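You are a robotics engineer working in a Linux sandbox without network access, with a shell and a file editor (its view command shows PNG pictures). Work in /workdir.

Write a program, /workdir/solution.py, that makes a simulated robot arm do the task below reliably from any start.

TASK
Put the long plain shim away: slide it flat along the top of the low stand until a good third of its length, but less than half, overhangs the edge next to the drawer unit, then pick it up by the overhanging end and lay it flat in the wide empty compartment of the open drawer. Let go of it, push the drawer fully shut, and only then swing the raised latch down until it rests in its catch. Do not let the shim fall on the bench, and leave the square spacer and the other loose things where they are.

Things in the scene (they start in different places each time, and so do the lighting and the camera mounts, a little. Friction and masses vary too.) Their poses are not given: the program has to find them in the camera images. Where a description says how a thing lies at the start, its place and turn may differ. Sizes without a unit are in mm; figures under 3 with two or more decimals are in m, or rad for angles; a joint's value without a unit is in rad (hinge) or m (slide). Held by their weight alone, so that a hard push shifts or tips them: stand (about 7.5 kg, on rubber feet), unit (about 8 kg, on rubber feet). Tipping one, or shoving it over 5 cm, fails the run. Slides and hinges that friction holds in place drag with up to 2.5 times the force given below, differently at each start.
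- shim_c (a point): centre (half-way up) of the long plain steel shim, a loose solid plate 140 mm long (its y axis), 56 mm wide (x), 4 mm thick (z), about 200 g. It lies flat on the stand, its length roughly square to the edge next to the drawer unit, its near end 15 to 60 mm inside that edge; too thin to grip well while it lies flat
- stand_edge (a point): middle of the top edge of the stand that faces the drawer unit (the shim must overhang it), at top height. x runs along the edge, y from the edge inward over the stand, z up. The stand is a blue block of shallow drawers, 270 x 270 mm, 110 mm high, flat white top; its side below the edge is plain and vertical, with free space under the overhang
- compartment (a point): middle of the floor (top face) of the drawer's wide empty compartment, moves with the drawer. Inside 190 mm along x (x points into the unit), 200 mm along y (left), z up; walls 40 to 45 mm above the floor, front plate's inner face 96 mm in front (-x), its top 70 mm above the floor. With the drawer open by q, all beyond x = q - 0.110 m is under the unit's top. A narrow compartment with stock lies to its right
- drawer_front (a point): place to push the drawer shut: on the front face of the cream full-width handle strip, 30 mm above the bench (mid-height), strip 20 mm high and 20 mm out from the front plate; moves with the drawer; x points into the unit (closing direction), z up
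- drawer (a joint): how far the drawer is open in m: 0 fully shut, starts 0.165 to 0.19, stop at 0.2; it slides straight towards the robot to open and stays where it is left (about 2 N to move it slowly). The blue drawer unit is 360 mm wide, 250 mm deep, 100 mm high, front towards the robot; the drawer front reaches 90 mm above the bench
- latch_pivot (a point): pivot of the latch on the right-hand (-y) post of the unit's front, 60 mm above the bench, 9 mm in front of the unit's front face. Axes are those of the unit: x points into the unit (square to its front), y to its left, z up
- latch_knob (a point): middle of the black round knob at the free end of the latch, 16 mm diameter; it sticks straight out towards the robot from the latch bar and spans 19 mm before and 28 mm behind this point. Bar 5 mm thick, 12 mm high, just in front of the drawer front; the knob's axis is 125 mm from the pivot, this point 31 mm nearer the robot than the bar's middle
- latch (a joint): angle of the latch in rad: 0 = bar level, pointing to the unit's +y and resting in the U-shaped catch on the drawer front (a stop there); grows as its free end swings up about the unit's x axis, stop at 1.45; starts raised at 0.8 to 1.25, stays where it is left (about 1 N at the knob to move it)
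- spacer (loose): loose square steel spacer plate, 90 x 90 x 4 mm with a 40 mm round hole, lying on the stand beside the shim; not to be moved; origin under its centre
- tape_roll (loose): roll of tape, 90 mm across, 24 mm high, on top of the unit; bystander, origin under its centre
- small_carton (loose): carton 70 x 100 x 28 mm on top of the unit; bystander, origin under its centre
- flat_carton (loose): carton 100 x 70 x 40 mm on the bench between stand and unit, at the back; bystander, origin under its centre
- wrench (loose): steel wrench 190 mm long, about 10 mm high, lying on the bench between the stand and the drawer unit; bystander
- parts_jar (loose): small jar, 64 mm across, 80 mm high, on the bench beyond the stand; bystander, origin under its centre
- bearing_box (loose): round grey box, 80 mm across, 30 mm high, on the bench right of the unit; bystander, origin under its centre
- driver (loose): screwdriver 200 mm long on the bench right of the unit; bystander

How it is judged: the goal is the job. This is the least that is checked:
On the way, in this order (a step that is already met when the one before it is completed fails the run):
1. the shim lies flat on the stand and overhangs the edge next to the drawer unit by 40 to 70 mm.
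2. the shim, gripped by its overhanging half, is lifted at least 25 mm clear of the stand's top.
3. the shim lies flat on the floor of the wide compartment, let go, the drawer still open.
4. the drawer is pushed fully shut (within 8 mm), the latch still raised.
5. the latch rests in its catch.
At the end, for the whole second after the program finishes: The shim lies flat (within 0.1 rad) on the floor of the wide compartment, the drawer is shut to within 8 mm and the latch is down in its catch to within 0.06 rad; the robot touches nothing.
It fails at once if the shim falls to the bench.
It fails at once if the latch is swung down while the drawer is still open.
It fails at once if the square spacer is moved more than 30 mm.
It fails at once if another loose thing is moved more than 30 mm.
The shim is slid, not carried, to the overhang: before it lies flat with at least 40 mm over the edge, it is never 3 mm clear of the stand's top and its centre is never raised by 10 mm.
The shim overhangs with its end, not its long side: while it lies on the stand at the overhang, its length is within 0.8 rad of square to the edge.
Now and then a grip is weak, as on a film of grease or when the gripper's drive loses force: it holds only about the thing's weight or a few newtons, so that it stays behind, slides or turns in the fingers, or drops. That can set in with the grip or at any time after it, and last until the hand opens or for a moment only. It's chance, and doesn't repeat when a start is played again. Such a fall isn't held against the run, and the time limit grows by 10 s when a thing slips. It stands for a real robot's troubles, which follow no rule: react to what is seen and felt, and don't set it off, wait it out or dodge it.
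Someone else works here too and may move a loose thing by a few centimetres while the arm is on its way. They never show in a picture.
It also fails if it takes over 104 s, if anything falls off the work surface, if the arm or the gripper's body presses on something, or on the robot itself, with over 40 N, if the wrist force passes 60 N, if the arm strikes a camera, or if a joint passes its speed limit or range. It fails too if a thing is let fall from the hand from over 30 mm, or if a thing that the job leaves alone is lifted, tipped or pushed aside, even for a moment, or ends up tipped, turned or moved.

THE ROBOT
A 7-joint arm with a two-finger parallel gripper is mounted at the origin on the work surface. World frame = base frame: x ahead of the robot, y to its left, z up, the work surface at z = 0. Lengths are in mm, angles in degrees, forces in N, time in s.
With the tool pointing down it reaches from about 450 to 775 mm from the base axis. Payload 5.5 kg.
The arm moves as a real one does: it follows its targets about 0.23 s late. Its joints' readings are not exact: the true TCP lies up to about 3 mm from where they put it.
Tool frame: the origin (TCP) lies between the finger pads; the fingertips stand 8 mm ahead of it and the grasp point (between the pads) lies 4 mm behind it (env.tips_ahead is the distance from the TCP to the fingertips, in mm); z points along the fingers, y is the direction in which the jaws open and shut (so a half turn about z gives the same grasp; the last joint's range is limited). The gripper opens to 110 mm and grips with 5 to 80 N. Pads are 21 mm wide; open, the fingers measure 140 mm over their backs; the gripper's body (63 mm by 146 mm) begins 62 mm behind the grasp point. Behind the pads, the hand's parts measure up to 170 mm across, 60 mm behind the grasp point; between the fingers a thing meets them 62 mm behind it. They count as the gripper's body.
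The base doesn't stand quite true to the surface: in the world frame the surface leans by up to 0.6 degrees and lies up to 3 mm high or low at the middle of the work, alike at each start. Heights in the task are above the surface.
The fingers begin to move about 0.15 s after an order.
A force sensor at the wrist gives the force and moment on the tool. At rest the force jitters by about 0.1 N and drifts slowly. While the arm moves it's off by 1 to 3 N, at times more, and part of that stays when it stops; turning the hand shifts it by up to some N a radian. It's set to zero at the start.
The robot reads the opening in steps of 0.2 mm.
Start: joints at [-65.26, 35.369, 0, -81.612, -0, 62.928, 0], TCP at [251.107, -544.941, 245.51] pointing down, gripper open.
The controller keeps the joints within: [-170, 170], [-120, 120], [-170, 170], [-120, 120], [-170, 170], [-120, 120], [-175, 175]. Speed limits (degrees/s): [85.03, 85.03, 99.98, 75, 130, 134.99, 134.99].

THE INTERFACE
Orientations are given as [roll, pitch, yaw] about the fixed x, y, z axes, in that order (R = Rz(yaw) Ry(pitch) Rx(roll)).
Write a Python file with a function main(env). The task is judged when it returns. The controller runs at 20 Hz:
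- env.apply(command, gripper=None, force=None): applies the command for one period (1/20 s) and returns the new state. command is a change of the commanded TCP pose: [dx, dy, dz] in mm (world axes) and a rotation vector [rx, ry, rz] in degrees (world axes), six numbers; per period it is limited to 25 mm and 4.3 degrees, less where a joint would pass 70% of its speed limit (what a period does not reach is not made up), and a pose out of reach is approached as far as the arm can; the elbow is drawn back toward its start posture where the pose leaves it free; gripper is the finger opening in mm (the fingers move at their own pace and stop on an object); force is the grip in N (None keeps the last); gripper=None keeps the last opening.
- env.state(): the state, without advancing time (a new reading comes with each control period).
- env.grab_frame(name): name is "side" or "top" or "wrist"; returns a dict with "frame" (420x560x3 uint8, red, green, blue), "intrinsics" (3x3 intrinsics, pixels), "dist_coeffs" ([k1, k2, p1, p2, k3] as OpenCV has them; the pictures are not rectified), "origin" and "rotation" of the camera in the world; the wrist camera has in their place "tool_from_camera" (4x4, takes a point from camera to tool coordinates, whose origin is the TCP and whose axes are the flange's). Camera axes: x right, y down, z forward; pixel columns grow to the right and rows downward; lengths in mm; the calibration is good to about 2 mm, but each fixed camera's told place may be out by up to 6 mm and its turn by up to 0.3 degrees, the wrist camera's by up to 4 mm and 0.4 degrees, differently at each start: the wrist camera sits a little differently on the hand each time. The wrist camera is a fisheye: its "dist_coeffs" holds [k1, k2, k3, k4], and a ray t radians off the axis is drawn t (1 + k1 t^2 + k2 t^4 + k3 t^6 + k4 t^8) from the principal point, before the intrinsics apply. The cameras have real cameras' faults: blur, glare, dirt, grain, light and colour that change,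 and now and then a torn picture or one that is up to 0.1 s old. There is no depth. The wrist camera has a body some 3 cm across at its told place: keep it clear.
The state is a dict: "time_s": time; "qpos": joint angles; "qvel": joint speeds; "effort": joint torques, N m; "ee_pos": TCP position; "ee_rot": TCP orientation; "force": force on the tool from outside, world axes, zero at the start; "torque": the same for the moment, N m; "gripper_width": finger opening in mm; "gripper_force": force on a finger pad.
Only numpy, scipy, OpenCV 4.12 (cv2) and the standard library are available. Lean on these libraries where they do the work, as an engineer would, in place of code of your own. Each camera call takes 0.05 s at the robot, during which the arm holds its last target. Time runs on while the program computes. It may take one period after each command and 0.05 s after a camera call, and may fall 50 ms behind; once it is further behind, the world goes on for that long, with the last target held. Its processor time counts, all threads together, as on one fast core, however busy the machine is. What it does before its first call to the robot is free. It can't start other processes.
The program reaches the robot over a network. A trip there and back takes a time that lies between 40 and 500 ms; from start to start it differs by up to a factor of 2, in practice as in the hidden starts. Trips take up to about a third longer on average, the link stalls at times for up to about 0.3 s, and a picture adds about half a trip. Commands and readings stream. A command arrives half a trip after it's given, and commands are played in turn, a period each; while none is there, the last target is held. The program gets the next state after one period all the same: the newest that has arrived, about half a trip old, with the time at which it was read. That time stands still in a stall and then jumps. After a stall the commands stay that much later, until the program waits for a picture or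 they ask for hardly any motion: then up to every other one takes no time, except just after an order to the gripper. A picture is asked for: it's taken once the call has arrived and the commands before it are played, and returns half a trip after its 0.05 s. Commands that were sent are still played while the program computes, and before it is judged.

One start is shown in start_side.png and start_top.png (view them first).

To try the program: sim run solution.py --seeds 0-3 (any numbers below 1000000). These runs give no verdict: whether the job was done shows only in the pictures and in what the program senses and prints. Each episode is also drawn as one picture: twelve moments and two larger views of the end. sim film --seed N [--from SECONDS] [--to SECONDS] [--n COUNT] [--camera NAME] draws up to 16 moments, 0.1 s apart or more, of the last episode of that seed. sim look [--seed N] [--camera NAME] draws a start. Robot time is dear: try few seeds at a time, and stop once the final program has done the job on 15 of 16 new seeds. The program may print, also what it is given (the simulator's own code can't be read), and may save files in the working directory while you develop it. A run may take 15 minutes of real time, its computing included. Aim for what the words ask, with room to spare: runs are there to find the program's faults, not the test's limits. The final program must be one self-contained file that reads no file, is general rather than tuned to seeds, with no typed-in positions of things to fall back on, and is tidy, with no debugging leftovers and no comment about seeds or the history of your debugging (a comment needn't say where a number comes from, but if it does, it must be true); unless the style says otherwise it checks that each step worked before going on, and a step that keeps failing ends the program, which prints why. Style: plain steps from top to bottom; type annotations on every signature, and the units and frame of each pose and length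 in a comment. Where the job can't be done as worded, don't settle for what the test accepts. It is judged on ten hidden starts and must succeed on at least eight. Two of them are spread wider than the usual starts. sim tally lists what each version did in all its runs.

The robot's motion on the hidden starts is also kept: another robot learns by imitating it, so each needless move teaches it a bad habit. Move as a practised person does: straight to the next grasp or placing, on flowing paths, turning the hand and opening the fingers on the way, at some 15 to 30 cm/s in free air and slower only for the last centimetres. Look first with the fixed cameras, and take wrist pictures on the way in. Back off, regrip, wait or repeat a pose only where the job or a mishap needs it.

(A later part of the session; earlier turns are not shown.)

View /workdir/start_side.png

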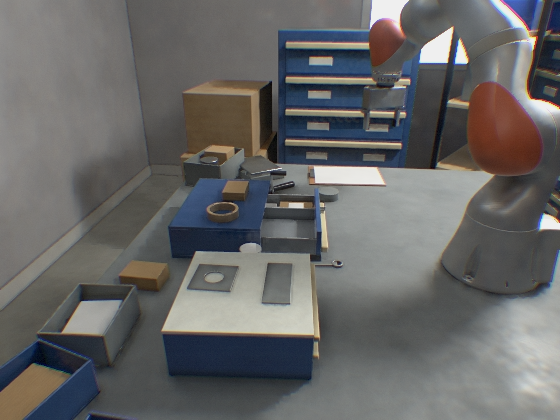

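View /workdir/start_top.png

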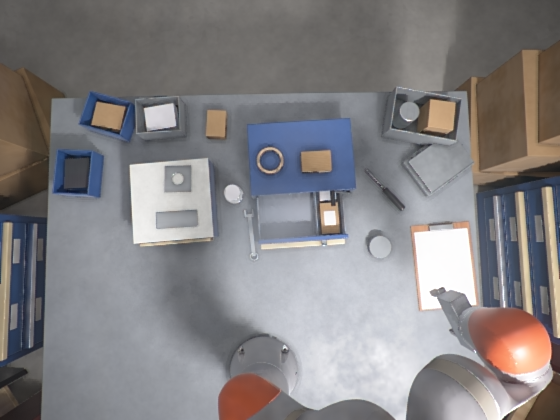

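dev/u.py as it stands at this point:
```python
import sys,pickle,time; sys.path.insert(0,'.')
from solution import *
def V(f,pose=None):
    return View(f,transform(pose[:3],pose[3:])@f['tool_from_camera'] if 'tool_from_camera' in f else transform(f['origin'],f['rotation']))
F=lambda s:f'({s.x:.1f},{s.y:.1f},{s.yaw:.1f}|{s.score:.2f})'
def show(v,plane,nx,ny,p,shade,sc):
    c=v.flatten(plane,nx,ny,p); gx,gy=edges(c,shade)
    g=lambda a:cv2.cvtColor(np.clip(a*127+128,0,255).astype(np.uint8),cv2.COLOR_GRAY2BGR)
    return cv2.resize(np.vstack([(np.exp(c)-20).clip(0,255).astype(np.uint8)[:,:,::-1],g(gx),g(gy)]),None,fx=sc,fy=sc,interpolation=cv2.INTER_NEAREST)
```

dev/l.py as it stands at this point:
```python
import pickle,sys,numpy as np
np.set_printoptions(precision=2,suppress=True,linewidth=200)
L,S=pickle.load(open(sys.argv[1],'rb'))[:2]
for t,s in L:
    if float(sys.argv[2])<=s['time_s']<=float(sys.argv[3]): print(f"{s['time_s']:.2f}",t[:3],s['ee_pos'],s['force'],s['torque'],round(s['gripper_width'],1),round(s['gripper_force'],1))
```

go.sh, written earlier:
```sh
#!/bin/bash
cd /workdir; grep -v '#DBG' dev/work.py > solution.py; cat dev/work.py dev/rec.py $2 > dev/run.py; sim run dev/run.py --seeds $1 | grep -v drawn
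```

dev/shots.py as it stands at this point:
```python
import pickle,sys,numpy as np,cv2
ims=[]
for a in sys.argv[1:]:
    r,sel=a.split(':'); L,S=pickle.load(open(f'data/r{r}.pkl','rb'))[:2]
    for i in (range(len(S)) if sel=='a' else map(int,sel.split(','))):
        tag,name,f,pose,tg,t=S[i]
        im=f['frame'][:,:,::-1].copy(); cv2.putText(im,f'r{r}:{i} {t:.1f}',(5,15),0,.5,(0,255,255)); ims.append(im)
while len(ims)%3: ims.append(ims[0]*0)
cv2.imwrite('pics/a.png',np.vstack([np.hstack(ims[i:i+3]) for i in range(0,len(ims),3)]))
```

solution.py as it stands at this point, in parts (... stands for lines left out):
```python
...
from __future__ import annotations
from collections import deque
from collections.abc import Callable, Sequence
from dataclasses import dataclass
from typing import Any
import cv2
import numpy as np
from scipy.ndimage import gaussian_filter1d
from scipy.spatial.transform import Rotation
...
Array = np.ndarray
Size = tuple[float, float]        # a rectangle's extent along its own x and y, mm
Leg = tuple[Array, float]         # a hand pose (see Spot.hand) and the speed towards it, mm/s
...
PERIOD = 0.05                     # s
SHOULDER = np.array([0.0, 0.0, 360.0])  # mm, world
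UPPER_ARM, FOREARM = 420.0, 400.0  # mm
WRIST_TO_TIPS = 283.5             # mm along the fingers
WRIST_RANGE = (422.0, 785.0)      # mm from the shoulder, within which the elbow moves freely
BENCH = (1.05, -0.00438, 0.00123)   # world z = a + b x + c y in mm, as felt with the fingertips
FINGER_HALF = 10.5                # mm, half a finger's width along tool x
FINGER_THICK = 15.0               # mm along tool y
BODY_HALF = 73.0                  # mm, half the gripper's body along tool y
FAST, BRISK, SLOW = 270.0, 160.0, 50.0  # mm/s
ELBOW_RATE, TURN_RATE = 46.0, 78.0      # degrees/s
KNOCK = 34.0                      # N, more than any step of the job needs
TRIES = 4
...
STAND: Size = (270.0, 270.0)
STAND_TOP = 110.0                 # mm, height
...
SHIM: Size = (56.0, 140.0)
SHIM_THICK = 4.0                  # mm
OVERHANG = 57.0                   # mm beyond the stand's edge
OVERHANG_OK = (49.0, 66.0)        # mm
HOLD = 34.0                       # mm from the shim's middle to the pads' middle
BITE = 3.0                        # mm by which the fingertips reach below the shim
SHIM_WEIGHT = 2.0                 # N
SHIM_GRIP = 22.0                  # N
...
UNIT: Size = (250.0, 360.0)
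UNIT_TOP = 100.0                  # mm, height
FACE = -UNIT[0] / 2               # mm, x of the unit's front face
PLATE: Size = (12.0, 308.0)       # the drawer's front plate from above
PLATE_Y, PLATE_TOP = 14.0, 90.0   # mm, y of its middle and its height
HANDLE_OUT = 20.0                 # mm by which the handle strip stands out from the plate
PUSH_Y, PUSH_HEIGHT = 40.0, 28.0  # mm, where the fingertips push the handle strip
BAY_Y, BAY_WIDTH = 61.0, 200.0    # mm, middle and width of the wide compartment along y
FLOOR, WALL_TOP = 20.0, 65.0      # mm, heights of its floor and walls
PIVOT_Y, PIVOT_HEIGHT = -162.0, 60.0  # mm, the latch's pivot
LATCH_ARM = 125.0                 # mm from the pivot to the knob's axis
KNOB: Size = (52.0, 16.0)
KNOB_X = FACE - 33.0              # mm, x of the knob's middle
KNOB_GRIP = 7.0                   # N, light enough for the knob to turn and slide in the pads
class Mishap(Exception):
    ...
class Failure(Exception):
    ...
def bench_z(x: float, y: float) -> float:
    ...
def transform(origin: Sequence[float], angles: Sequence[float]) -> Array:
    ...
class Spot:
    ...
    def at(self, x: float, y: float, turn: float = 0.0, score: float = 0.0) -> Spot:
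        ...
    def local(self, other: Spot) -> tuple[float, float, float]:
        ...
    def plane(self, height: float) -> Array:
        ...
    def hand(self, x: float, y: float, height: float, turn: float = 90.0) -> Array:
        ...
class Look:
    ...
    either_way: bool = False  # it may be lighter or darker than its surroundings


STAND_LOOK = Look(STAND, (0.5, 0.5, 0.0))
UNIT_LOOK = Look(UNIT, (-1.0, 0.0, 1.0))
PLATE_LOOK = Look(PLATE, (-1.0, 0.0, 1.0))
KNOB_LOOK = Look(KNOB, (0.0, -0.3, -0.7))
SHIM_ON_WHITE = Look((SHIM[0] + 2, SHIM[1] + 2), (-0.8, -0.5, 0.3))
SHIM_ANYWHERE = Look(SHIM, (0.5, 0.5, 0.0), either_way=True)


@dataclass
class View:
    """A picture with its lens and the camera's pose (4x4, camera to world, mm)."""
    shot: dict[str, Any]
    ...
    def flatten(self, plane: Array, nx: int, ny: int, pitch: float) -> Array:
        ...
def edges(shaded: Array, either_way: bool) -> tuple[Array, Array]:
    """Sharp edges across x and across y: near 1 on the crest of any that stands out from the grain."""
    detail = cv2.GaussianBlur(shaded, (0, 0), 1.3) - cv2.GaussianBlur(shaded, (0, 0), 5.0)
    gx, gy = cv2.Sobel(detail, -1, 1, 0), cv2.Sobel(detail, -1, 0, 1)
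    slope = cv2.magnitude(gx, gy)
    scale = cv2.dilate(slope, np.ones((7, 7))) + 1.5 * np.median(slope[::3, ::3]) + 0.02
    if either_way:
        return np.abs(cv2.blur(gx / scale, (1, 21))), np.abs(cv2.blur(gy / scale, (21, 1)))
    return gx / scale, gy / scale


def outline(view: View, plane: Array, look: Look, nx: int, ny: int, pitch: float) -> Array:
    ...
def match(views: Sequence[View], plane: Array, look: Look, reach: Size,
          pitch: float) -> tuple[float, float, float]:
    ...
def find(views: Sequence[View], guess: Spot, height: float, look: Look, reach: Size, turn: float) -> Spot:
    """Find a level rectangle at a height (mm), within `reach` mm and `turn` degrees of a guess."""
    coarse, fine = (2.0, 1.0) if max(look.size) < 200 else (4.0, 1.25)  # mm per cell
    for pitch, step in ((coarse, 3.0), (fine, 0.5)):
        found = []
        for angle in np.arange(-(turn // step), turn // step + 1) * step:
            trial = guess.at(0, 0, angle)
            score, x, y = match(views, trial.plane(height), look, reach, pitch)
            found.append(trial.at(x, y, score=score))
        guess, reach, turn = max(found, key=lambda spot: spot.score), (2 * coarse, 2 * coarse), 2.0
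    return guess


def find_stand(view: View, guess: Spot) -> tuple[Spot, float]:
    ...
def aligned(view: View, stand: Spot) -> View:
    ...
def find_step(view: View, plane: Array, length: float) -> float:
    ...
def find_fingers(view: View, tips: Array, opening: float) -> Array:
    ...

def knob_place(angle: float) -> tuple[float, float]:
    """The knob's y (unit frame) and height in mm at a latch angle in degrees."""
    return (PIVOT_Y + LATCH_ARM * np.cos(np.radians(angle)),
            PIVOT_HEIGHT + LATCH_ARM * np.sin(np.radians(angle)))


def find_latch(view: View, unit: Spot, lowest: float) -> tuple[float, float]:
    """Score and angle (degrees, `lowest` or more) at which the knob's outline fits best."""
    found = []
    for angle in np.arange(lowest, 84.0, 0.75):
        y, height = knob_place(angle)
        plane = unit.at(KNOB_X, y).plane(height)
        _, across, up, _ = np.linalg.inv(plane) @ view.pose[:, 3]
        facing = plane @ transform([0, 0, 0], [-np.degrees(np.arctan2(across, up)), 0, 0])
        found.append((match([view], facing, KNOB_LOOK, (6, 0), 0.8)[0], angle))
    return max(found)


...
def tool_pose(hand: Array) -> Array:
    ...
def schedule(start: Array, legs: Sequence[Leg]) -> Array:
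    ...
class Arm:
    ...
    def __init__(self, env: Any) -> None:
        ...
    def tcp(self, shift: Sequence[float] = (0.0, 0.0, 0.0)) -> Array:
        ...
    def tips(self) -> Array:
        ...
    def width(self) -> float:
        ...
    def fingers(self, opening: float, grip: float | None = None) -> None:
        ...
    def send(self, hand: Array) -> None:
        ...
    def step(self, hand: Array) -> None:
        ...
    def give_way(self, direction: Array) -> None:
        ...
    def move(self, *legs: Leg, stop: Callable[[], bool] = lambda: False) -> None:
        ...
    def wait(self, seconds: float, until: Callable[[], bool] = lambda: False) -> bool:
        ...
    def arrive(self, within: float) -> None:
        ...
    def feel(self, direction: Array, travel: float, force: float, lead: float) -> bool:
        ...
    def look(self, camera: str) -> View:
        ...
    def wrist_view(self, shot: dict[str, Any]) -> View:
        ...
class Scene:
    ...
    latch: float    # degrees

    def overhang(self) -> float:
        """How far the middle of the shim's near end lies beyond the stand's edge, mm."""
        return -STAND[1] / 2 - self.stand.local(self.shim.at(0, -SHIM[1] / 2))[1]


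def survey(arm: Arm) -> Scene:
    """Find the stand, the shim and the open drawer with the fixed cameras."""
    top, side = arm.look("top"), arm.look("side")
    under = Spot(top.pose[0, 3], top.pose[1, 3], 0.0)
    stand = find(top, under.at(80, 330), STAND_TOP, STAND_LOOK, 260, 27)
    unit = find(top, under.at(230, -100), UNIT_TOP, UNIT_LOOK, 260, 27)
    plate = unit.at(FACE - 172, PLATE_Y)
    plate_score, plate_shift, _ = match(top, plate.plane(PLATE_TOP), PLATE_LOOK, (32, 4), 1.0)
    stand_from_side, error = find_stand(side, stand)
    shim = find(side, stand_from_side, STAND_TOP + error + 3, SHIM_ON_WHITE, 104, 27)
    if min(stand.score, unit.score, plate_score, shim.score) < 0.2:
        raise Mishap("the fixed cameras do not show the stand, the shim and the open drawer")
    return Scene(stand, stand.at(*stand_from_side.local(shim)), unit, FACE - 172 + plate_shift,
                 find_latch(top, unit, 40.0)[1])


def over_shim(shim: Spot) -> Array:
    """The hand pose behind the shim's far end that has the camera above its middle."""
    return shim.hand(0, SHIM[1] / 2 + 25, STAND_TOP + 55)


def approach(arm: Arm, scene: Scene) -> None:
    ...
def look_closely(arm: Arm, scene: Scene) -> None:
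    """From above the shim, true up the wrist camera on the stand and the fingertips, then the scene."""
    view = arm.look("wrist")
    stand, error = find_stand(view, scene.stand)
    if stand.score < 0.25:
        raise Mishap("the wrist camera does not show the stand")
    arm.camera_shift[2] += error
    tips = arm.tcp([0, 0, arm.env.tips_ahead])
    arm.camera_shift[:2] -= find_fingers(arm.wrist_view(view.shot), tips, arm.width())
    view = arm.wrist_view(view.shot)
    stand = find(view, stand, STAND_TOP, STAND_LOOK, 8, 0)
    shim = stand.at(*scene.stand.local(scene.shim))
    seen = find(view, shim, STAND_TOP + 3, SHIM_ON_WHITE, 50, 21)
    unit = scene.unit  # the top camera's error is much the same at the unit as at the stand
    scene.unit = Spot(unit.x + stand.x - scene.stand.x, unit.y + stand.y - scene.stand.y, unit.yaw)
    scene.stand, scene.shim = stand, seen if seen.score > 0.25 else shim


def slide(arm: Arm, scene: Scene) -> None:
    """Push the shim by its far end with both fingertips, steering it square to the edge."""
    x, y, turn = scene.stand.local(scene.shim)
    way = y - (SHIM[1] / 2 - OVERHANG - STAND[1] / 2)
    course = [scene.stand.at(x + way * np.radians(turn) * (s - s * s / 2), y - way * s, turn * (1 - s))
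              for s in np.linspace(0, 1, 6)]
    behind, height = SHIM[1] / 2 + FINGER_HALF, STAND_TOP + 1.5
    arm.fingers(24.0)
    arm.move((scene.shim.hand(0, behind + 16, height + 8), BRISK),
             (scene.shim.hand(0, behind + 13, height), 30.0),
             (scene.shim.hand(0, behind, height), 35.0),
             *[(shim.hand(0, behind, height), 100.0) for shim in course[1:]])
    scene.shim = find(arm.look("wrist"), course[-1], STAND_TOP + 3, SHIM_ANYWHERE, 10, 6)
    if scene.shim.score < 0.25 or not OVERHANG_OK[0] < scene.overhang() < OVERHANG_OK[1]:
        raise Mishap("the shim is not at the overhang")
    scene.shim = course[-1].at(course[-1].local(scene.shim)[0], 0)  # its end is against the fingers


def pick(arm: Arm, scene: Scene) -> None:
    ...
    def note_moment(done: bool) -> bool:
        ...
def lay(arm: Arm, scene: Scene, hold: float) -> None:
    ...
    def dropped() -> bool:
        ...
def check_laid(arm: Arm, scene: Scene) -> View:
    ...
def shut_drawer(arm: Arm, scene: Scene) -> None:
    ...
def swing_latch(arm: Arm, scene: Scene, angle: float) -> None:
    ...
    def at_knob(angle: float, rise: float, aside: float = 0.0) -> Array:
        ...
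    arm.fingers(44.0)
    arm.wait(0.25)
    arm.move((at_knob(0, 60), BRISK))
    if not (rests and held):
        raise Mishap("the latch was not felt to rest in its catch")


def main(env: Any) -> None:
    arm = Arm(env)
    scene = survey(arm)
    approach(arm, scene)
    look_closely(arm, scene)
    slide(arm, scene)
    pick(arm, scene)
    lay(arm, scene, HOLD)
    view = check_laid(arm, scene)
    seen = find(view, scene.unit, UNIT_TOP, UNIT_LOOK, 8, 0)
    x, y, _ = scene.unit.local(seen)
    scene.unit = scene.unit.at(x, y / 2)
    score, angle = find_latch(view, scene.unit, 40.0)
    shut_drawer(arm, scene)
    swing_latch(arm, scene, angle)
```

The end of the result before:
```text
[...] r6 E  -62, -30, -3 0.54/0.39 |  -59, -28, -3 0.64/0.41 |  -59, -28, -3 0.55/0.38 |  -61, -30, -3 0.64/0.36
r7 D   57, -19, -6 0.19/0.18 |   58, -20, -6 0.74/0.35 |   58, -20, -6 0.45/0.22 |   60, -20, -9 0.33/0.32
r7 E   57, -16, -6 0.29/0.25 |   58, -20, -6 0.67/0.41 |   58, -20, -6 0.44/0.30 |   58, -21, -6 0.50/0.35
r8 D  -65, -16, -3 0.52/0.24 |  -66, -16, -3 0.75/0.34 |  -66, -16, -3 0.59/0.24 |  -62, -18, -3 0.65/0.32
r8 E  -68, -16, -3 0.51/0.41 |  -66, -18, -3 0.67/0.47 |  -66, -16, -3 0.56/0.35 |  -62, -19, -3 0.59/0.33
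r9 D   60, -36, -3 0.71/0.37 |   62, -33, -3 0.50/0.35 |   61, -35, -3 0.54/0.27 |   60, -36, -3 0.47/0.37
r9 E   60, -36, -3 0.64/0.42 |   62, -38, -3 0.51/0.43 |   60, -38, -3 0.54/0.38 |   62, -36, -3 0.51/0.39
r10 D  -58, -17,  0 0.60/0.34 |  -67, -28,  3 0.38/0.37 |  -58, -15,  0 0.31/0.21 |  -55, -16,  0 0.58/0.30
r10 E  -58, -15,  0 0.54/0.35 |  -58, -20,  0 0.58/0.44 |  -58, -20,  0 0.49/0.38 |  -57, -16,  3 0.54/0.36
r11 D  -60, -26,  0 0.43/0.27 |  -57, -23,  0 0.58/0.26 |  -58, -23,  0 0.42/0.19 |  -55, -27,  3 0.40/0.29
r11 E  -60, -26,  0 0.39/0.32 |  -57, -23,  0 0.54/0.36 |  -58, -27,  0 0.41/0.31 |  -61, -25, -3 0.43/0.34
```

```bash
cd /workdir; cat > dev/t8.py <<'E'
from u import *
import solution as so, glob
def two(views,st,look,pitch=1.5,h=113,reach=(98,42)):
    res=[]
    for an in np.arange(-24,25,3):
        t=st.at(0,-15,an); nx,ny=round(reach[0]/pitch),round(reach[1]/pitch)
        m=np.mean([outline(v,t.plane(h),look,nx,ny,pitch) for v in views],axis=0)
        for k in range(2):
            _,s,_,(i,j)=cv2.minMaxLoc(m); res.append(t.at((i-nx)*pitch,(j-ny)*pitch,score=s)); m[max(j-9,0):j+10,max(i-9,0):i+10]=0
    res.sort(key=lambda s:-s.score); b=res[0]
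    sec=next(s for s in res if np.hypot(s.x-b.x,s.y-b.y)>13)
    return b.score,sec.score
sets=[]
for r in range(12):
    L,S=pickle.load(open(f'data/r{r}.pkl','rb')); top,side,w=V(S[0][2]),V(S[1][2]),V(S[2][2],S[2][3])
    st=find([top],Spot(560,280,0),110,STAND_LOOK,(260,260),27); 
    l=(V(S[4][2],S[4][3]),Spot(S[4][3][0],S[4][3][1],S[4][3][5]-90).at(0,40)) if len(S)>4 else None
    sets.append((st,top,aligned(side,st),aligned(w,st),l))
for sg,wide,win,knee,dil in ((1.3,5,21,1.5,7),(1.3,5,41,1.5,7),(1.3,5,41,3,7),(1.0,3,41,1.5,7),(1.0,3,41,3,7),(1.0,3,41,3,11),(1.0,2,41,3,11),(.8,2,41,3,11),(1.0,3,21,3,11)):
    def edges(sh,e):
        d=cv2.GaussianBlur(sh,(0,0),sg)-cv2.GaussianBlur(sh,(0,0),wide)
        gx,gy=cv2.Sobel(d,-1,1,0),cv2.Sobel(d,-1,0,1); sl=cv2.magnitude(gx,gy)
        sc=cv2.dilate(sl,np.ones((dil,dil)))+knee*np.median(sl[::3,::3])+.02
        return np.abs(cv2.blur(gx/sc,(1,win))),np.abs(cv2.blur(gy/sc,(win,1)))
    so.edges=edges; out=[]
    for A in (np.array([two([t,s],st,SHIM_ANYWHERE) for st,t,s,w,l in sets]),np.array([two([w],st,SHIM_ANYWHERE) for st,t,s,w,l in sets]),np.array([two([l[0]],l[1],SHIM_ANYWHERE,h=23,reach=(90,90)) for st,t,s,w,l in sets if l])):
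        r=A[:,0]/A[:,1]; out.append(f'true {A[:,0].min():.2f}-{A[:,0].max():.2f} false<{A[:,1].max():.2f} ratio {r.min():.2f}/{r.mean():.2f}')
    print(sg,wide,win,knee,dil,' | '.join(out))
E
python dev/t8.py
```

```text
1.3 5 21 1.5 7 true 0.41-0.64 false<0.38 ratio 1.30/1.48 | true 0.43-0.64 false<0.40 ratio 1.10/1.48 | true 0.46-0.68 false<0.43 ratio 1.18/1.44
1.3 5 41 1.5 7 true 0.37-0.56 false<0.36 ratio 1.28/1.42 | true 0.34-0.57 false<0.37 ratio 1.04/1.40 | true 0.39-0.62 false<0.41 ratio 1.14/1.33
1.3 5 41 3 7 true 0.34-0.51 false<0.32 ratio 1.24/1.46 | true 0.29-0.50 false<0.32 ratio 1.02/1.41 | true 0.32-0.53 false<0.36 ratio 1.09/1.33
1.0 3 41 1.5 7 true 0.32-0.53 false<0.33 ratio 1.23/1.53 | true 0.31-0.60 false<0.37 ratio 1.05/1.45 | true 0.40-0.65 false<0.42 ratio 1.06/1.29
1.0 3 41 3 7 true 0.31-0.49 false<0.31 ratio 1.22/1.55 | true 0.28-0.55 false<0.34 ratio 1.01/1.46 | true 0.32-0.58 false<0.37 ratio 1.01/1.27
1.0 3 41 3 11 true 0.29-0.47 false<0.25 ratio 1.57/1.77 | true 0.25-0.53 false<0.28 ratio 1.11/1.59 | true 0.31-0.56 false<0.36 ratio 1.01/1.28
1.0 2 41 3 11 true 0.27-0.43 false<0.24 ratio 1.52/1.81 | true 0.23-0.53 false<0.28 ratio 1.14/1.60 | true 0.27-0.57 false<0.37 ratio 1.00/1.23
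0.8 2 41 3 11 true 0.27-0.42 false<0.23 ratio 1.47/1.81 | true 0.24-0.54 false<0.28 ratio 1.16/1.60 | true 0.26-0.58 false<0.38 ratio 1.01/1.21
1.0 3 21 3 11 true 0.33-0.53 false<0.28 ratio 1.44/1.82 | true 0.33-0.59 false<0.29 ratio 1.32/1.71 | true 0.34-0.62 false<0.37 ratio 1.01/1.40
```

```bash
cd /workdir; sed -i 's/^for sg,wide,win,knee,dil in .*/for sg,wide,win,knee,dil in ((1.3,5,21,1.5,11),(1.3,5,13,1.5,11),(1.3,5,7,1.5,11),(1.3,5,13,3,11),(1.3,5,13,1.5,15),(1.1,4,13,2,11),(1.1,4,9,2,15),(1.3,3,13,2,13)):/' dev/t8.py; python dev/t8.py
```

```text
1.3 5 21 1.5 11 true 0.40-0.62 false<0.35 ratio 1.45/1.62 | true 0.40-0.62 false<0.36 ratio 1.21/1.59 | true 0.43-0.67 false<0.41 ratio 1.18/1.47
1.3 5 13 1.5 11 true 0.42-0.65 false<0.36 ratio 1.49/1.66 | true 0.43-0.65 false<0.37 ratio 1.23/1.62 | true 0.45-0.69 false<0.41 ratio 1.17/1.50
1.3 5 7 1.5 11 true 0.43-0.66 false<0.37 ratio 1.51/1.69 | true 0.45-0.67 false<0.39 ratio 1.24/1.62 | true 0.47-0.71 false<0.42 ratio 1.13/1.51
1.3 5 13 3 11 true 0.38-0.59 false<0.32 ratio 1.53/1.70 | true 0.37-0.57 false<0.33 ratio 1.18/1.62 | true 0.38-0.60 false<0.36 ratio 1.12/1.49
1.3 5 13 1.5 15 true 0.40-0.63 false<0.32 ratio 1.38/1.77 | true 0.42-0.64 false<0.36 ratio 1.30/1.67 | true 0.41-0.67 false<0.41 ratio 1.15/1.50
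1.1 4 13 2 11 true 0.37-0.60 false<0.31 ratio 1.46/1.79 | true 0.39-0.65 false<0.34 ratio 1.24/1.68 | true 0.42-0.68 false<0.40 ratio 1.06/1.48
1.1 4 9 2 15 true 0.37-0.60 false<0.31 ratio 1.46/1.83 | true 0.39-0.64 false<0.34 ratio 1.34/1.71 | true 0.40-0.67 false<0.40 ratio 1.05/1.48
1.3 3 13 2 13 true 0.35-0.59 false<0.31 ratio 1.39/1.84 | true 0.38-0.62 false<0.33 ratio 1.35/1.72 | true 0.40-0.67 false<0.40 ratio 1.05/1.48
```

```bash
cd /workdir; python - <<'E'
s=open('dev/work.py').read()
def rep(a,b):
    global s
    assert s.count(a)==1,(a,s.count(a)); s=s.replace(a,b)
rep("np.ones((7, 7))","np.ones((13, 13))"); rep("(1, 21)","(1, 11)"); rep("(21, 1)","(11, 1)")
rep("(2.0, 1.0) if max","(1.5, 1.0) if max")
rep("SHIM_ON_WHITE = Look((SHIM[0] + 2, SHIM[1] + 2), (-0.8, -0.5, 0.3))\nSHIM_ANYWHERE =","SHIM_LOOK =")
s=s.replace("SHIM_ANYWHERE","SHIM_LOOK")
a=s.index('def survey('); b=s.index('def over_shim(')
s=s[:a]+'''def find_on_stand(views: Sequence[View], stand: Spot) -> Spot:
    """Find the shim wherever it lies wholly on the stand, roughly square to the edge."""
    return find(views, stand.at(0, -15), STAND_TOP + 3, SHIM_LOOK, (98, 44), 27)


def survey(arm: Arm) -> Scene:
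    """Find the stand, the shim, the open drawer and the latch with the fixed cameras."""
    top, side = arm.look("top"), arm.look("side")
    below = Spot(top.pose[0, 3], top.pose[1, 3], 0.0)
    stand = find([top], below, STAND_TOP, STAND_LOOK, (340, 640), 27)
    unit = find([top], below, UNIT_TOP, UNIT_LOOK, (440, 400), 27)
    plate_x = FACE - 172
    plate_score, shift, _ = match([top], unit.at(plate_x, PLATE_Y).plane(PLATE_TOP), PLATE_LOOK, (32, 4), 1.0)
    shim = find_on_stand([top, aligned(side, stand)], stand)
    print("survey", stand, unit, plate_score, shift, shim)  #DBG
    if min(stand.score, unit.score, plate_score) < 0.2 or shim.score < 0.33:
        raise Mishap("the fixed cameras do not show the stand, the shim and the open drawer")
    return Scene(stand, shim, unit, plate_x + shift, find_latch(top, unit, 40.0))


'''+s[b:]
rep('''lowest: float) -> tuple[float, float]:
    """Score and angle (degrees, `lowest` or more) at which the knob's outline fits best."""''','''lowest: float) -> float:
    """The latch's angle (degrees, `lowest` or more) at which the knob's outline fits best."""''')
rep("    return max(found)\n","    print('  latch fit', *max(found))  #DBG\n    return max(found)[1]\n")
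a=s.index('    stand = find(view, stand, STAND_TOP, STAND_LOOK, 8, 0)'); b=s.index('def slide(')
s=s[:a]+'''    stand = find([view], stand, STAND_TOP, STAND_LOOK, (8, 8), 0)
    unit = scene.unit  # the top camera's error is much the same at the unit as at the stand
    scene.unit = Spot(unit.x + stand.x - scene.stand.x, unit.y + stand.y - scene.stand.y, unit.yaw)
    scene.stand, scene.shim = stand, stand.at(*scene.stand.local(scene.shim))

    views = [view]
    still, moved = find(views, scene.shim, STAND_TOP + 3, SHIM_LOOK, (6, 9), 3), find_on_stand(views, stand)
    print("close", stand, arm.camera_shift, scene.shim, still, moved)  #DBG
    if max(still.score, moved.score) < 0.38:
        views += [aligned(arm.look(camera), stand) for camera in ("side", "top")]
        still, moved = find(views, scene.shim, STAND_TOP + 3, SHIM_LOOK, (6, 9), 3), find_on_stand(views, stand)
        print("close again", still, moved)  #DBG
    if max(still.score, moved.score) < 0.24:
        raise Mishap("no camera shows the shim on the stand")
    scene.shim = moved if moved.score > still.score + 0.04 else still


'''+s[b:]
rep('''    scene.shim = find(arm.look("wrist"), course[-1], STAND_TOP + 3, SHIM_LOOK, 10, 6)
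    print("pushed", course[-1], scene.shim, scene.overhang())  #DBG
    if scene.shim.score < 0.25 or not OVERHANG_OK[0] < scene.overhang() < OVERHANG_OK[1]:
        raise Mishap("the shim is not at the overhang")
    scene.shim = course[-1].at(course[-1].local(scene.shim)[0], 0)  # its end is against the fingers
''','''    seen = find([arm.look("wrist")], course[-1], STAND_TOP + 3, SHIM_LOOK, (12, 3), 3)
    print("pushed", course[-1], seen)  #DBG
    if seen.score < 0.2:
        raise Mishap("the shim is not at the overhang")
    scene.shim = course[-1].at(course[-1].local(seen)[0], 0)  # its far end is against the fingers
''')
rep("find(view, scene.unit.at(x, BAY_Y), FLOOR + 3, SHIM_LOOK, 32, 15)","find([view], scene.unit.at(x, BAY_Y), FLOOR + 3, SHIM_LOOK, (20, 30), 15)")
a=s.index('def main(')
s=s[:a]+'''def main(env: Any) -> None:
    arm = Arm(env)
    scene = survey(arm)
    approach(arm, scene)
    look_closely(arm, scene)
    slide(arm, scene)
    try:
        pick(arm, scene)
        lay(arm, scene, HOLD)
        view = check_laid(arm, scene)
    except Mishap as why:
        print(why, arm.state["time_s"], arm.tips())
        arm.fingers(80)
        arm.move((np.r_[arm.goal[:2], 175, arm.goal[3]], BRISK))
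        x, y, _ = scene.unit.local(Spot(*arm.goal[:2], 0))
        for dy in (60, 130):
            arm.move((scene.unit.hand(x, y + dy, 175), BRISK)); arm.look("wrist")
        print("SCENE", scene)
        return
    seen = find([view], scene.unit, UNIT_TOP, UNIT_LOOK, (8, 8), 0)
    x, y, _ = scene.unit.local(seen)
    print("unit", x, y, seen)  #DBG
    scene.unit = scene.unit.at(x, 0)
    angle = find_latch(view, scene.unit, 40.0)
    shut_drawer(arm, scene)
    swing_latch(arm, scene, angle)
'''
open('dev/work.py','w').write(s)
E
cat > dev/h_weak.py <<'E'
# weak grip from a moment of the carry on: the fingers are told a width that barely touches the shim
import random as _r
_W={'n':0,'at':None}
def _hook(s,g,f):
    if not s.L: return g,f
    st=s.L[-1][1]
    if _W['at'] is None:
        _W['at']=_r.SystemRandom().randint(12,34); _W['w']=_r.SystemRandom().choice([55.95,56.05,58]); _print('HOOK',_W)
    if g==0.0 and f==SHIM_GRIP and st['gripper_width']<60 and not _W.get('over'):
        _W['n']+=1
        if _W['n']>_W['at']:
            _W['on']=1
            if _W['w']==58 and _W['n']>_W['at']+5: _W['over']=1; return g,f
            return _W['w'],5.0
    elif _W.get('on'): _W['over']=1
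    return g,f
E
dev/go.sh 12; dev/go.sh 0,2,4,7 dev/h_weak.py
```

```text
seed 12: ran (29.49 s, 0.89 s of it while the program computed)
  peaks (forces smoothed over 0.04 s; joint_speed as a share of its limit): {'wrist_N': 28.55, 'joint_speed': 0.41}
  printed:
    survey (438.8,406.9,-4.5|0.63) (764.8,-141.0,-4.5|0.62) 0.55 -1.0 (380.0,392.0,-4.0|0.43)
      latch fit 0.2 62.5
    close (436.1,407.1,-5.0|0.65) [1.5 0.1 2.9] (377.1,392.7,-4.5|0.00) (375.1,392.4,-5.0|0.54) (374.5,392.4,-5.0|0.52)
    pushed (366.2,290.8,-5.0|0.00) (367.1,290.2,-4.0|0.49)
    lift 13.57 4.73 72.03 55.55 21.98 [ 0.3  0.  -1.7]
    laid (546.5,-62.6,-4.5|0.00) (547.9,-64.2,-5.0|0.59)
    unit 5.54 -5.46 (767.1,-146.6,-5.5|0.31)
      latch fit 0.14 63.25
    shut True -1.09 22.8
    latch 63.25 True 16.35 [ -2.5 -14.4  14.7] 52.93 26.91
    saved r 12
1 run
seed 0: ran (18.9 s, 0.76 s of it while the program computed)
  peaks (forces smoothed over 0.04 s; joint_speed as a share of its limit): {'wrist_N': 2.87, 'joint_speed': 0.29}
  printed:
    survey (558.1,244.2,-7.0|0.66) (767.9,-197.2,2.5|0.66) 0.56 -7.0 (628.7,179.0,-15.0|0.37)
      latch fit 0.23 50.5
    HOOK {'n': 0, 'at': 27, 'w': 58}
    close (554.0,243.5,-7.5|0.58) [-2.2  0.9  1.4] (624.0,177.6,-15.5|0.00) (613.5,172.1,-10.5|0.27) (618.5,192.7,-15.5|0.39)
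    pushed (602.5,114.0,-7.5|0.00) (600.9,113.7,-7.5|0.46)
    lift 12.4 -0.33 68.38 55.55 21.99 [-0.1  0.1 -2.5]
    the shim dropped from the fingers 13.68 [546.7 -43.7 142.1]
    SCENE Scene(stand=(554.0,243.5,-7.5|0.58), shim=(601.0,114.2,-7.5|0.00), unit=(763.7,-197.9,2.5|0.00), plate_x=-304.0, latch=np.float64(50.5))
    saved r 13
seed 2: ran (21.43 s, 0.76 s of it while the program computed)
  peaks (forces smoothed over 0.04 s; joint_speed as a share of its limit): {'wrist_N': 3.19, 'joint_speed': 0.29}
  printed:
    survey (591.0,246.3,-5.5|0.61) (814.0,-131.0,-5.0|0.54) 0.44 5.0 (650.3,212.2,-10.0|0.40)
      latch fit 0.27 61.75
    HOOK {'n': 0, 'at': 25, 'w': 55.95}
    close (584.2,247.2,-6.5|0.67) [-2.5  0.   0.8] (643.0,212.0,-11.0|0.00) (645.3,216.2,-11.0|0.54) (645.1,215.7,-11.0|0.55)
    pushed (630.4,119.2,-6.5|0.00) (631.4,119.0,-6.5|0.49)
    lift 12.59 -7.05 56.42 55.55 21.98 [-0.2 -0.7 -1.7]
    laid (595.4,-50.4,-5.0|0.00) (596.4,-22.3,-4.0|0.26)
    the shim does not lie flat in the compartment 16.5 [592.4 -84.3 121.6]
    SCENE Scene(stand=(584.2,247.2,-6.5|0.67), shim=(631.4,119.0,-6.5|0.00), unit=(807.2,-130.1,-5.0|0.00), plate_x=-292.0, latch=np.float64(61.75))
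    saved r 15
seed 4: ran (19.57 s, 0.76 s of it while the program computed)
  peaks (forces smoothed over 0.04 s; joint_speed as a share of its limit): {'wrist_N': 3.21, 'joint_speed': 0.29}
  printed:
    survey (545.4,355.2,-6.0|0.71) (763.4,-209.5,-4.0|0.58) 0.53 11.0 (484.3,333.5,-6.5|0.54)
      latch fit 0.4 50.5
    HOOK {'n': 0, 'at': 32, 'w': 58}
    close (546.0,360.4,-6.5|0.55) [ 1.1 -0.1 -2.5] (484.7,339.2,-7.0|0.00) (486.6,337.6,-5.0|0.55) (486.7,338.0,-5.5|0.54)
    pushed (477.3,245.4,-6.5|0.00) (478.8,245.3,-6.5|0.39)
    lift 13.18 -21.06 81.12 55.55 21.99 [ 0.5  0.5 -2.3]
    the shim dropped from the fingers 14.64 [533.3  31.1 143. ]
    SCENE Scene(stand=(546.0,360.4,-6.5|0.55), shim=(478.8,245.3,-6.5|0.00), unit=(764.0,-204.3,-4.0|0.00), plate_x=-286.0, latch=np.float64(50.5))
    saved r 14
seed 7: ran (22.37 s, 0.77 s of it while the program computed)
  peaks (forces smoothed over 0.04 s; joint_speed as a share of its limit): {'wrist_N': 2.77, 'joint_speed': 0.32}
  printed:
    survey (493.3,250.0,-3.5|0.71) (759.8,-159.3,4.0|0.64) 0.55 -4.0 (430.9,225.4,-6.5|0.48)
      latch fit 0.32 46.75
    HOOK {'n': 0, 'at': 23, 'w': 55.95}
    close (495.1,255.4,-4.0|0.63) [ 0.  -1.4  1.1] (432.5,231.4,-7.0|0.00) (431.8,230.0,-7.0|0.62) (431.8,230.0,-7.0|0.62)
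    pushed (423.0,138.2,-4.0|0.00) (423.5,138.7,-5.0|0.33)
    lift 13.0 7.55 60.3 55.78 21.88 [ 0.3 -0.  -1.8]
    laid (535.4,-108.5,4.0|0.00) (547.1,-90.3,1.0|0.23)
    the shim does not lie flat in the compartment 17.45 [ 537.8 -142.5  121.7]
    SCENE Scene(stand=(495.1,255.4,-4.0|0.63), shim=(423.5,138.1,-4.0|0.00), unit=(761.6,-153.9,4.0|0.00), plate_x=-301.0, latch=np.float64(46.75))
    saved r 16
4 run
```

```bash
cd /workdir; python dev/shots.py 13:2,4,5 14:4,5 15:4,5,6 16:4,5,6;  python dev/l.py data/r15.pkl 12.8 16.3 | awk 'NR%2==0'; python dev/l.py data/r16.pkl 13.2 17 | awk 'NR%2==0'
```

View /workdir/pics/a.png

```text
12.92 [617.51  53.81 149.41] [627.45  85.09 148.36] [-0.33  0.05 -1.61] [-0.04 -0.   -0.01] 55.6 22.0
12.99 [610.84  32.85 149.41] [627.2   84.41 148.82] [ 0.31  0.56 -1.61] [ 0.02 -0.02 -0.01] 55.6 22.0
13.09 [604.56  12.56 148.63] [625.75  80.   149.08] [ 0.68  1.75 -1.58] [ 0.07 -0.03 -0.01] 55.6 22.0
13.20 [600.24  -4.34 143.9 ] [622.19  68.41 149.22] [ 1.12  0.7  -1.78] [ 0.08 -0.07 -0.01] 56.0 4.7
13.32 [598.34 -17.06 134.3 ] [616.48  49.43 149.28] [ 0.45  0.45 -1.28] [ 0.02  0.02 -0.01] 56.0 5.0
13.41 [597.33 -28.24 122.89] [611.69  33.57 149.05] [-0.41  0.11 -1.  ] [ 0.07  0.01 -0.01] 56.0 5.0
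13.51 [596.36 -39.35 111.41] [606.73  16.33 147.1 ] [ 0.05 -0.12  0.02] [ 0.01  0.04 -0.01] 56.0 1.8
13.60 [595.38 -50.46  99.93] [603.13   1.9  142.54] [-1.06 -1.49 -0.61] [0.   0.02 0.01] 56.0 1.2
13.71 [594.43 -61.38  88.45] [600.28 -12.78 133.9 ] [-0.74 -0.61 -0.93] [ 0.05  0.   -0.  ] 56.0 0.7
13.82 [593.65 -70.31  76.96] [598.44 -25.95 123.22] [-0.19 -0.96 -0.21] [-0.02 -0.   -0.  ] 56.0 0.0
13.89 [593.18 -75.72  65.47] [597.48 -34.43 115.43] [-0.58  0.24  0.56] [-0.    0.01  0.  ] 56.0 0.0
14.01 [592.86 -79.28  53.99] [596.15 -47.28 102.82] [-0.78 -1.1   0.39] [-0. -0. -0.] 56.0 0.0
14.12 [592.6  -82.31  43.43] [595.07 -58.36  90.7 ] [ 0.75 -0.43  0.35] [-0.02  0.   -0.  ] 56.0 0.0
14.19 [592.46 -83.94  36.13] [594.46 -64.82  82.19] [-0.35 -0.83  0.83] [-0.03  0.   -0.  ] 56.0 0.0
14.29 [592.43 -84.25  31.93] [593.85 -71.46  70.82] [ 0.27 -0.02 -0.64] [-0.02  0.   -0.  ] 56.0 0.0
14.40 [592.43 -84.25  28.94] [593.32 -76.73  58.66] [ 0.28 -1.12 -0.94] [-0.01 -0.01 -0.01] 56.0 0.0
14.52 [592.43 -84.25  27.42] [592.84 -80.64  47.18] [-0.34 -0.67 -1.13] [-0.02 -0.   -0.  ] 56.0 0.0
14.61 [592.43 -84.25  27.15] [592.63 -82.43  40.34] [-0.1  -0.08 -0.43] [-0.01 -0.    0.  ] 56.0 0.0
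14.72 [592.43 -84.25  27.15] [592.48 -83.51  34.51] [ 0.13 -0.11 -0.28] [-0.   -0.01 -0.01] 56.0 0.0
14.80 [592.43 -84.25  27.15] [592.44 -83.86  31.47] [-0.44 -0.25 -0.3 ] [ 0. -0.  0.] 56.0 0.0
14.92 [592.43 -84.25  27.15] [592.36 -84.13  28.94] [-0.52 -0.18 -0.1 ] [ 0.01 -0.   -0.  ] 56.0 0.0
14.99 [592.43 -84.25  28.74] [592.36 -84.22  28.13] [-0.33 -0.25  0.02] [ 0.01 -0.   -0.  ] 56.0 0.0
15.11 [592.43 -84.25  36.74] [592.38 -84.21  27.53] [-0.39  0.05  0.07] [ 0. -0. -0.] 60.9 0.0
15.18 [592.43 -84.25  51.15] [592.38 -84.22  27.33] [-0.24  0.07  0.02] [-0. -0. -0.] 65.0 0.0
15.31 [592.43 -84.25  67.15] [592.36 -84.24  27.74] [-0.29 -0.09 -0.17] [ 0.01 -0.    0.  ] 65.9 0.0
15.42 [592.43 -84.25  83.15] [592.27 -84.28  31.19] [ 0.29 -0.3  -0.85] [-0. -0. -0.] 66.1 0.0
15.51 [592.43 -84.25  99.15] [592.32 -84.25  38.3 ] [-0.77  0.27 -0.84] [-0.    0.01 -0.  ] 66.1 0.0
15.60 [592.43 -84.25 114.4 ] [592.43 -84.32  48.88] [-0.62 -0.68 -0.16] [ 0.01 -0.   -0.  ] 66.1 0.0
15.70 [592.43 -84.25 124.81] [592.61 -84.27  62.73] [0.03 0.14 0.55] [ 0.01  0.   -0.  ] 66.1 0.0
15.81 [592.43 -84.25 128.16] [592.7  -84.33  79.05] [-0.23  0.59  0.79] [ 0.01  0.01 -0.  ] 66.1 0.0
15.90 [592.43 -84.25 128.35] [592.76 -84.27  93.14] [0.61 0.58 0.41] [0.01 0.   0.  ] 66.1 0.0
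16.00 [592.43 -84.25 128.35] [592.79 -84.33 107.18] [-0.19 -0.97  0.84] [ 0.    0.   -0.01] 66.1 0.0
16.11 [592.43 -84.25 128.35] [592.74 -84.33 118.1 ] [-0.82 -0.09  0.95] [ 0.01 -0.    0.  ] 66.1 0.0
16.21 [592.43 -84.25 128.35] [592.64 -84.3  123.62] [ 0.2  -0.27  0.41] [ 0.01  0.   -0.01] 66.1 0.0
13.24 [435.05  86.7  150.25] [421.15 104.25 147.6 ] [ 0.03 -0.13 -1.75] [-0.07  0.01  0.  ] 55.8 21.9
13.35 [448.5   69.8  150.17] [421.17 104.09 149.17] [-0.   -0.21 -1.82] [-0.05  0.02  0.  ] 55.8 21.9
13.45 [462.2   52.59 150.09] [422.23 102.8  149.81] [-0.16  0.76 -1.47] [ 0.08  0.03 -0.01] 56.2 5.0
13.55 [475.9   35.38 150.01] [426.41  97.66 150.08] [-1.35  0.55 -2.16] [0.12 0.12 0.01] 56.0 5.0
13.65 [489.6   18.16 149.93] [434.69  87.78 150.2 ] [-1.55 -0.11 -2.14] [0.09 0.09 0.01] 56.0 5.0
13.75 [503.3    0.95 149.85] [445.78  74.16 150.14] [ 0.15 -0.47 -1.96] [0.05 0.06 0.01] 56.0 3.3
13.85 [516.68 -16.15 149.53] [458.37  58.67 150.11] [-0.26  0.5  -2.28] [0.03 0.05 0.  ] 56.0 3.0
13.95 [526.69 -32.11 146.73] [471.64  42.26 150.08] [-0.98  0.14 -2.23] [0.02 0.04 0.01] 56.0 3.0
14.05 [530.84 -46.07 139.63] [485.16  25.42 150.02] [-0.94 -0.77 -1.75] [0.02 0.03 0.01] 56.0 3.0
14.16 [531.95 -59.01 130.29] [499.85   6.97 149.87] [-0.56  0.28  0.21] [ 0.01 -0.    0.01] 56.0 0.1
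14.23 [532.85 -71.87 120.8 ] [509.41  -5.7  149.29] [-0.1  -0.12  1.2 ] [-0.02 -0.04  0.  ] 56.0 0.0
14.35 [533.75 -84.73 111.3 ] [520.93 -24.5  146.02] [ 1.1  -0.88  0.21] [-0.02 -0.05  0.  ] 56.0 0.0
14.44 [534.65 -97.59 101.81] [526.42 -38.13 140.82] [ 0.4  -0.28 -0.3 ] [-0.02 -0.04  0.  ] 56.0 0.0
14.51 [ 535.55 -110.46   92.32] [528.95 -47.45 135.94] [ 0.08 -0.38  0.09] [-0.01 -0.02  0.01] 56.0 0.0
14.66 [ 536.39 -122.47   82.65] [532.14 -66.96 123.61] [-0.56  0.4  -0.38] [ 0. -0. -0.] 56.0 0.0
14.73 [ 536.97 -130.87   72.2 ] [533.15 -76.15 117.21] [-0.6   0.06 -0.  ] [ 0.01  0.   -0.  ] 56.0 0.0
14.83 [ 537.29 -135.43   60.94] [534.28 -88.66 108.27] [0.41 0.73 0.16] [0.   0.   0.01] 56.0 0.0
14.95 [ 537.53 -138.83   49.58] [ 535.45 -103.32   97.48] [ 0.07 -0.61  1.13] [-0.01 -0.    0.  ] 56.0 0.0
15.05 [ 537.71 -141.39   40.13] [ 536.26 -114.97   87.83] [ 0.53 -0.88  0.89] [-0.03 -0.   -0.  ] 56.0 0.0
15.15 [ 537.78 -142.37   34.35] [ 536.86 -124.21   77.59] [ 0.3  -0.26  0.22] [-0.04 -0.01  0.  ] 56.0 0.0
15.22 [ 537.78 -142.46   30.74] [ 537.19 -128.89   70.43] [ 0.76 -0.49  0.34] [-0.03  0.01 -0.  ] 56.0 0.0
15.34 [ 537.78 -142.46   28.26] [ 537.54 -135.29   56.92] [ 0.24 -0.76  0.48] [-0.02 -0.01  0.01] 56.0 0.0
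15.42 [ 537.78 -142.46   27.38] [ 537.63 -137.97   49.55] [ 0.07 -0.14 -0.45] [-0.02 -0.    0.01] 56.0 0.0
15.53 [ 537.78 -142.46   27.32] [ 537.75 -140.55   40.57] [-0.69 -0.48 -0.89] [-0.01  0.01  0.  ] 56.0 0.0
15.66 [ 537.78 -142.46   27.32] [ 537.73 -141.75   34.02] [-0.57 -0.7  -0.31] [-0.01 -0.    0.  ] 56.0 0.0
15.74 [ 537.78 -142.46   27.32] [ 537.75 -142.09   31.18] [ 0.37 -0.41 -0.7 ] [-0.    0.   -0.01] 56.0 0.0
15.83 [ 537.78 -142.46   27.61] [ 537.77 -142.29   29.27] [ 0.25 -0.14 -0.53] [ 0.    0.01 -0.01] 56.0 0.0
15.95 [ 537.78 -142.46   31.9 ] [ 537.8  -142.41   28.11] [-0.24 -0.07  0.1 ] [ 0.01 -0.   -0.  ] 56.0 0.0
16.05 [ 537.78 -142.46   43.61] [ 537.8  -142.4    27.68] [-0.2  -0.16  0.33] [ 0.  0. -0.] 62.9 0.0
16.14 [ 537.78 -142.46   59.32] [ 537.8  -142.45   27.54] [-0.11 -0.1  -0.07] [-0.  0.  0.] 65.6 0.0
16.26 [ 537.78 -142.46   75.32] [ 537.74 -142.48   28.54] [ 0.06  0.16 -1.08] [0.   0.01 0.  ] 65.9 0.0
16.35 [ 537.78 -142.46   91.32] [ 537.68 -142.43   32.37] [-0.33 -0.52 -2.47] [-0.01  0.01  0.01] 66.1 0.0
16.44 [ 537.78 -142.46  107.21] [ 537.78 -142.45   40.25] [ 0.12 -0.36 -1.06] [-0. -0. -0.] 66.1 0.0
16.54 [ 537.78 -142.46  120.68] [ 537.92 -142.49   52.39] [ 1.21  0.51 -0.45] [-0. -0. -0.] 66.1 0.0
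16.63 [ 537.78 -142.46  127.39] [ 538.02 -142.52   65.36] [ 0.79  0.56 -0.01] [-0.  0. -0.] 66.1 0.0
16.76 [ 537.78 -142.46  128.52] [ 538.14 -142.58   84.35] [ 0.58 -0.09 -0.97] [-0.   -0.01  0.  ] 66.1 0.0
16.85 [ 537.78 -142.46  128.52] [ 538.15 -142.58   98.25] [ 0.17 -0.44  0.5 ] [-0.01 -0.    0.  ] 66.1 0.0
16.95 [ 537.78 -142.46  128.52] [ 538.21 -142.58  111.31] [0.07 0.2  1.59] [-0.01  0.    0.01] 66.1 0.0
```

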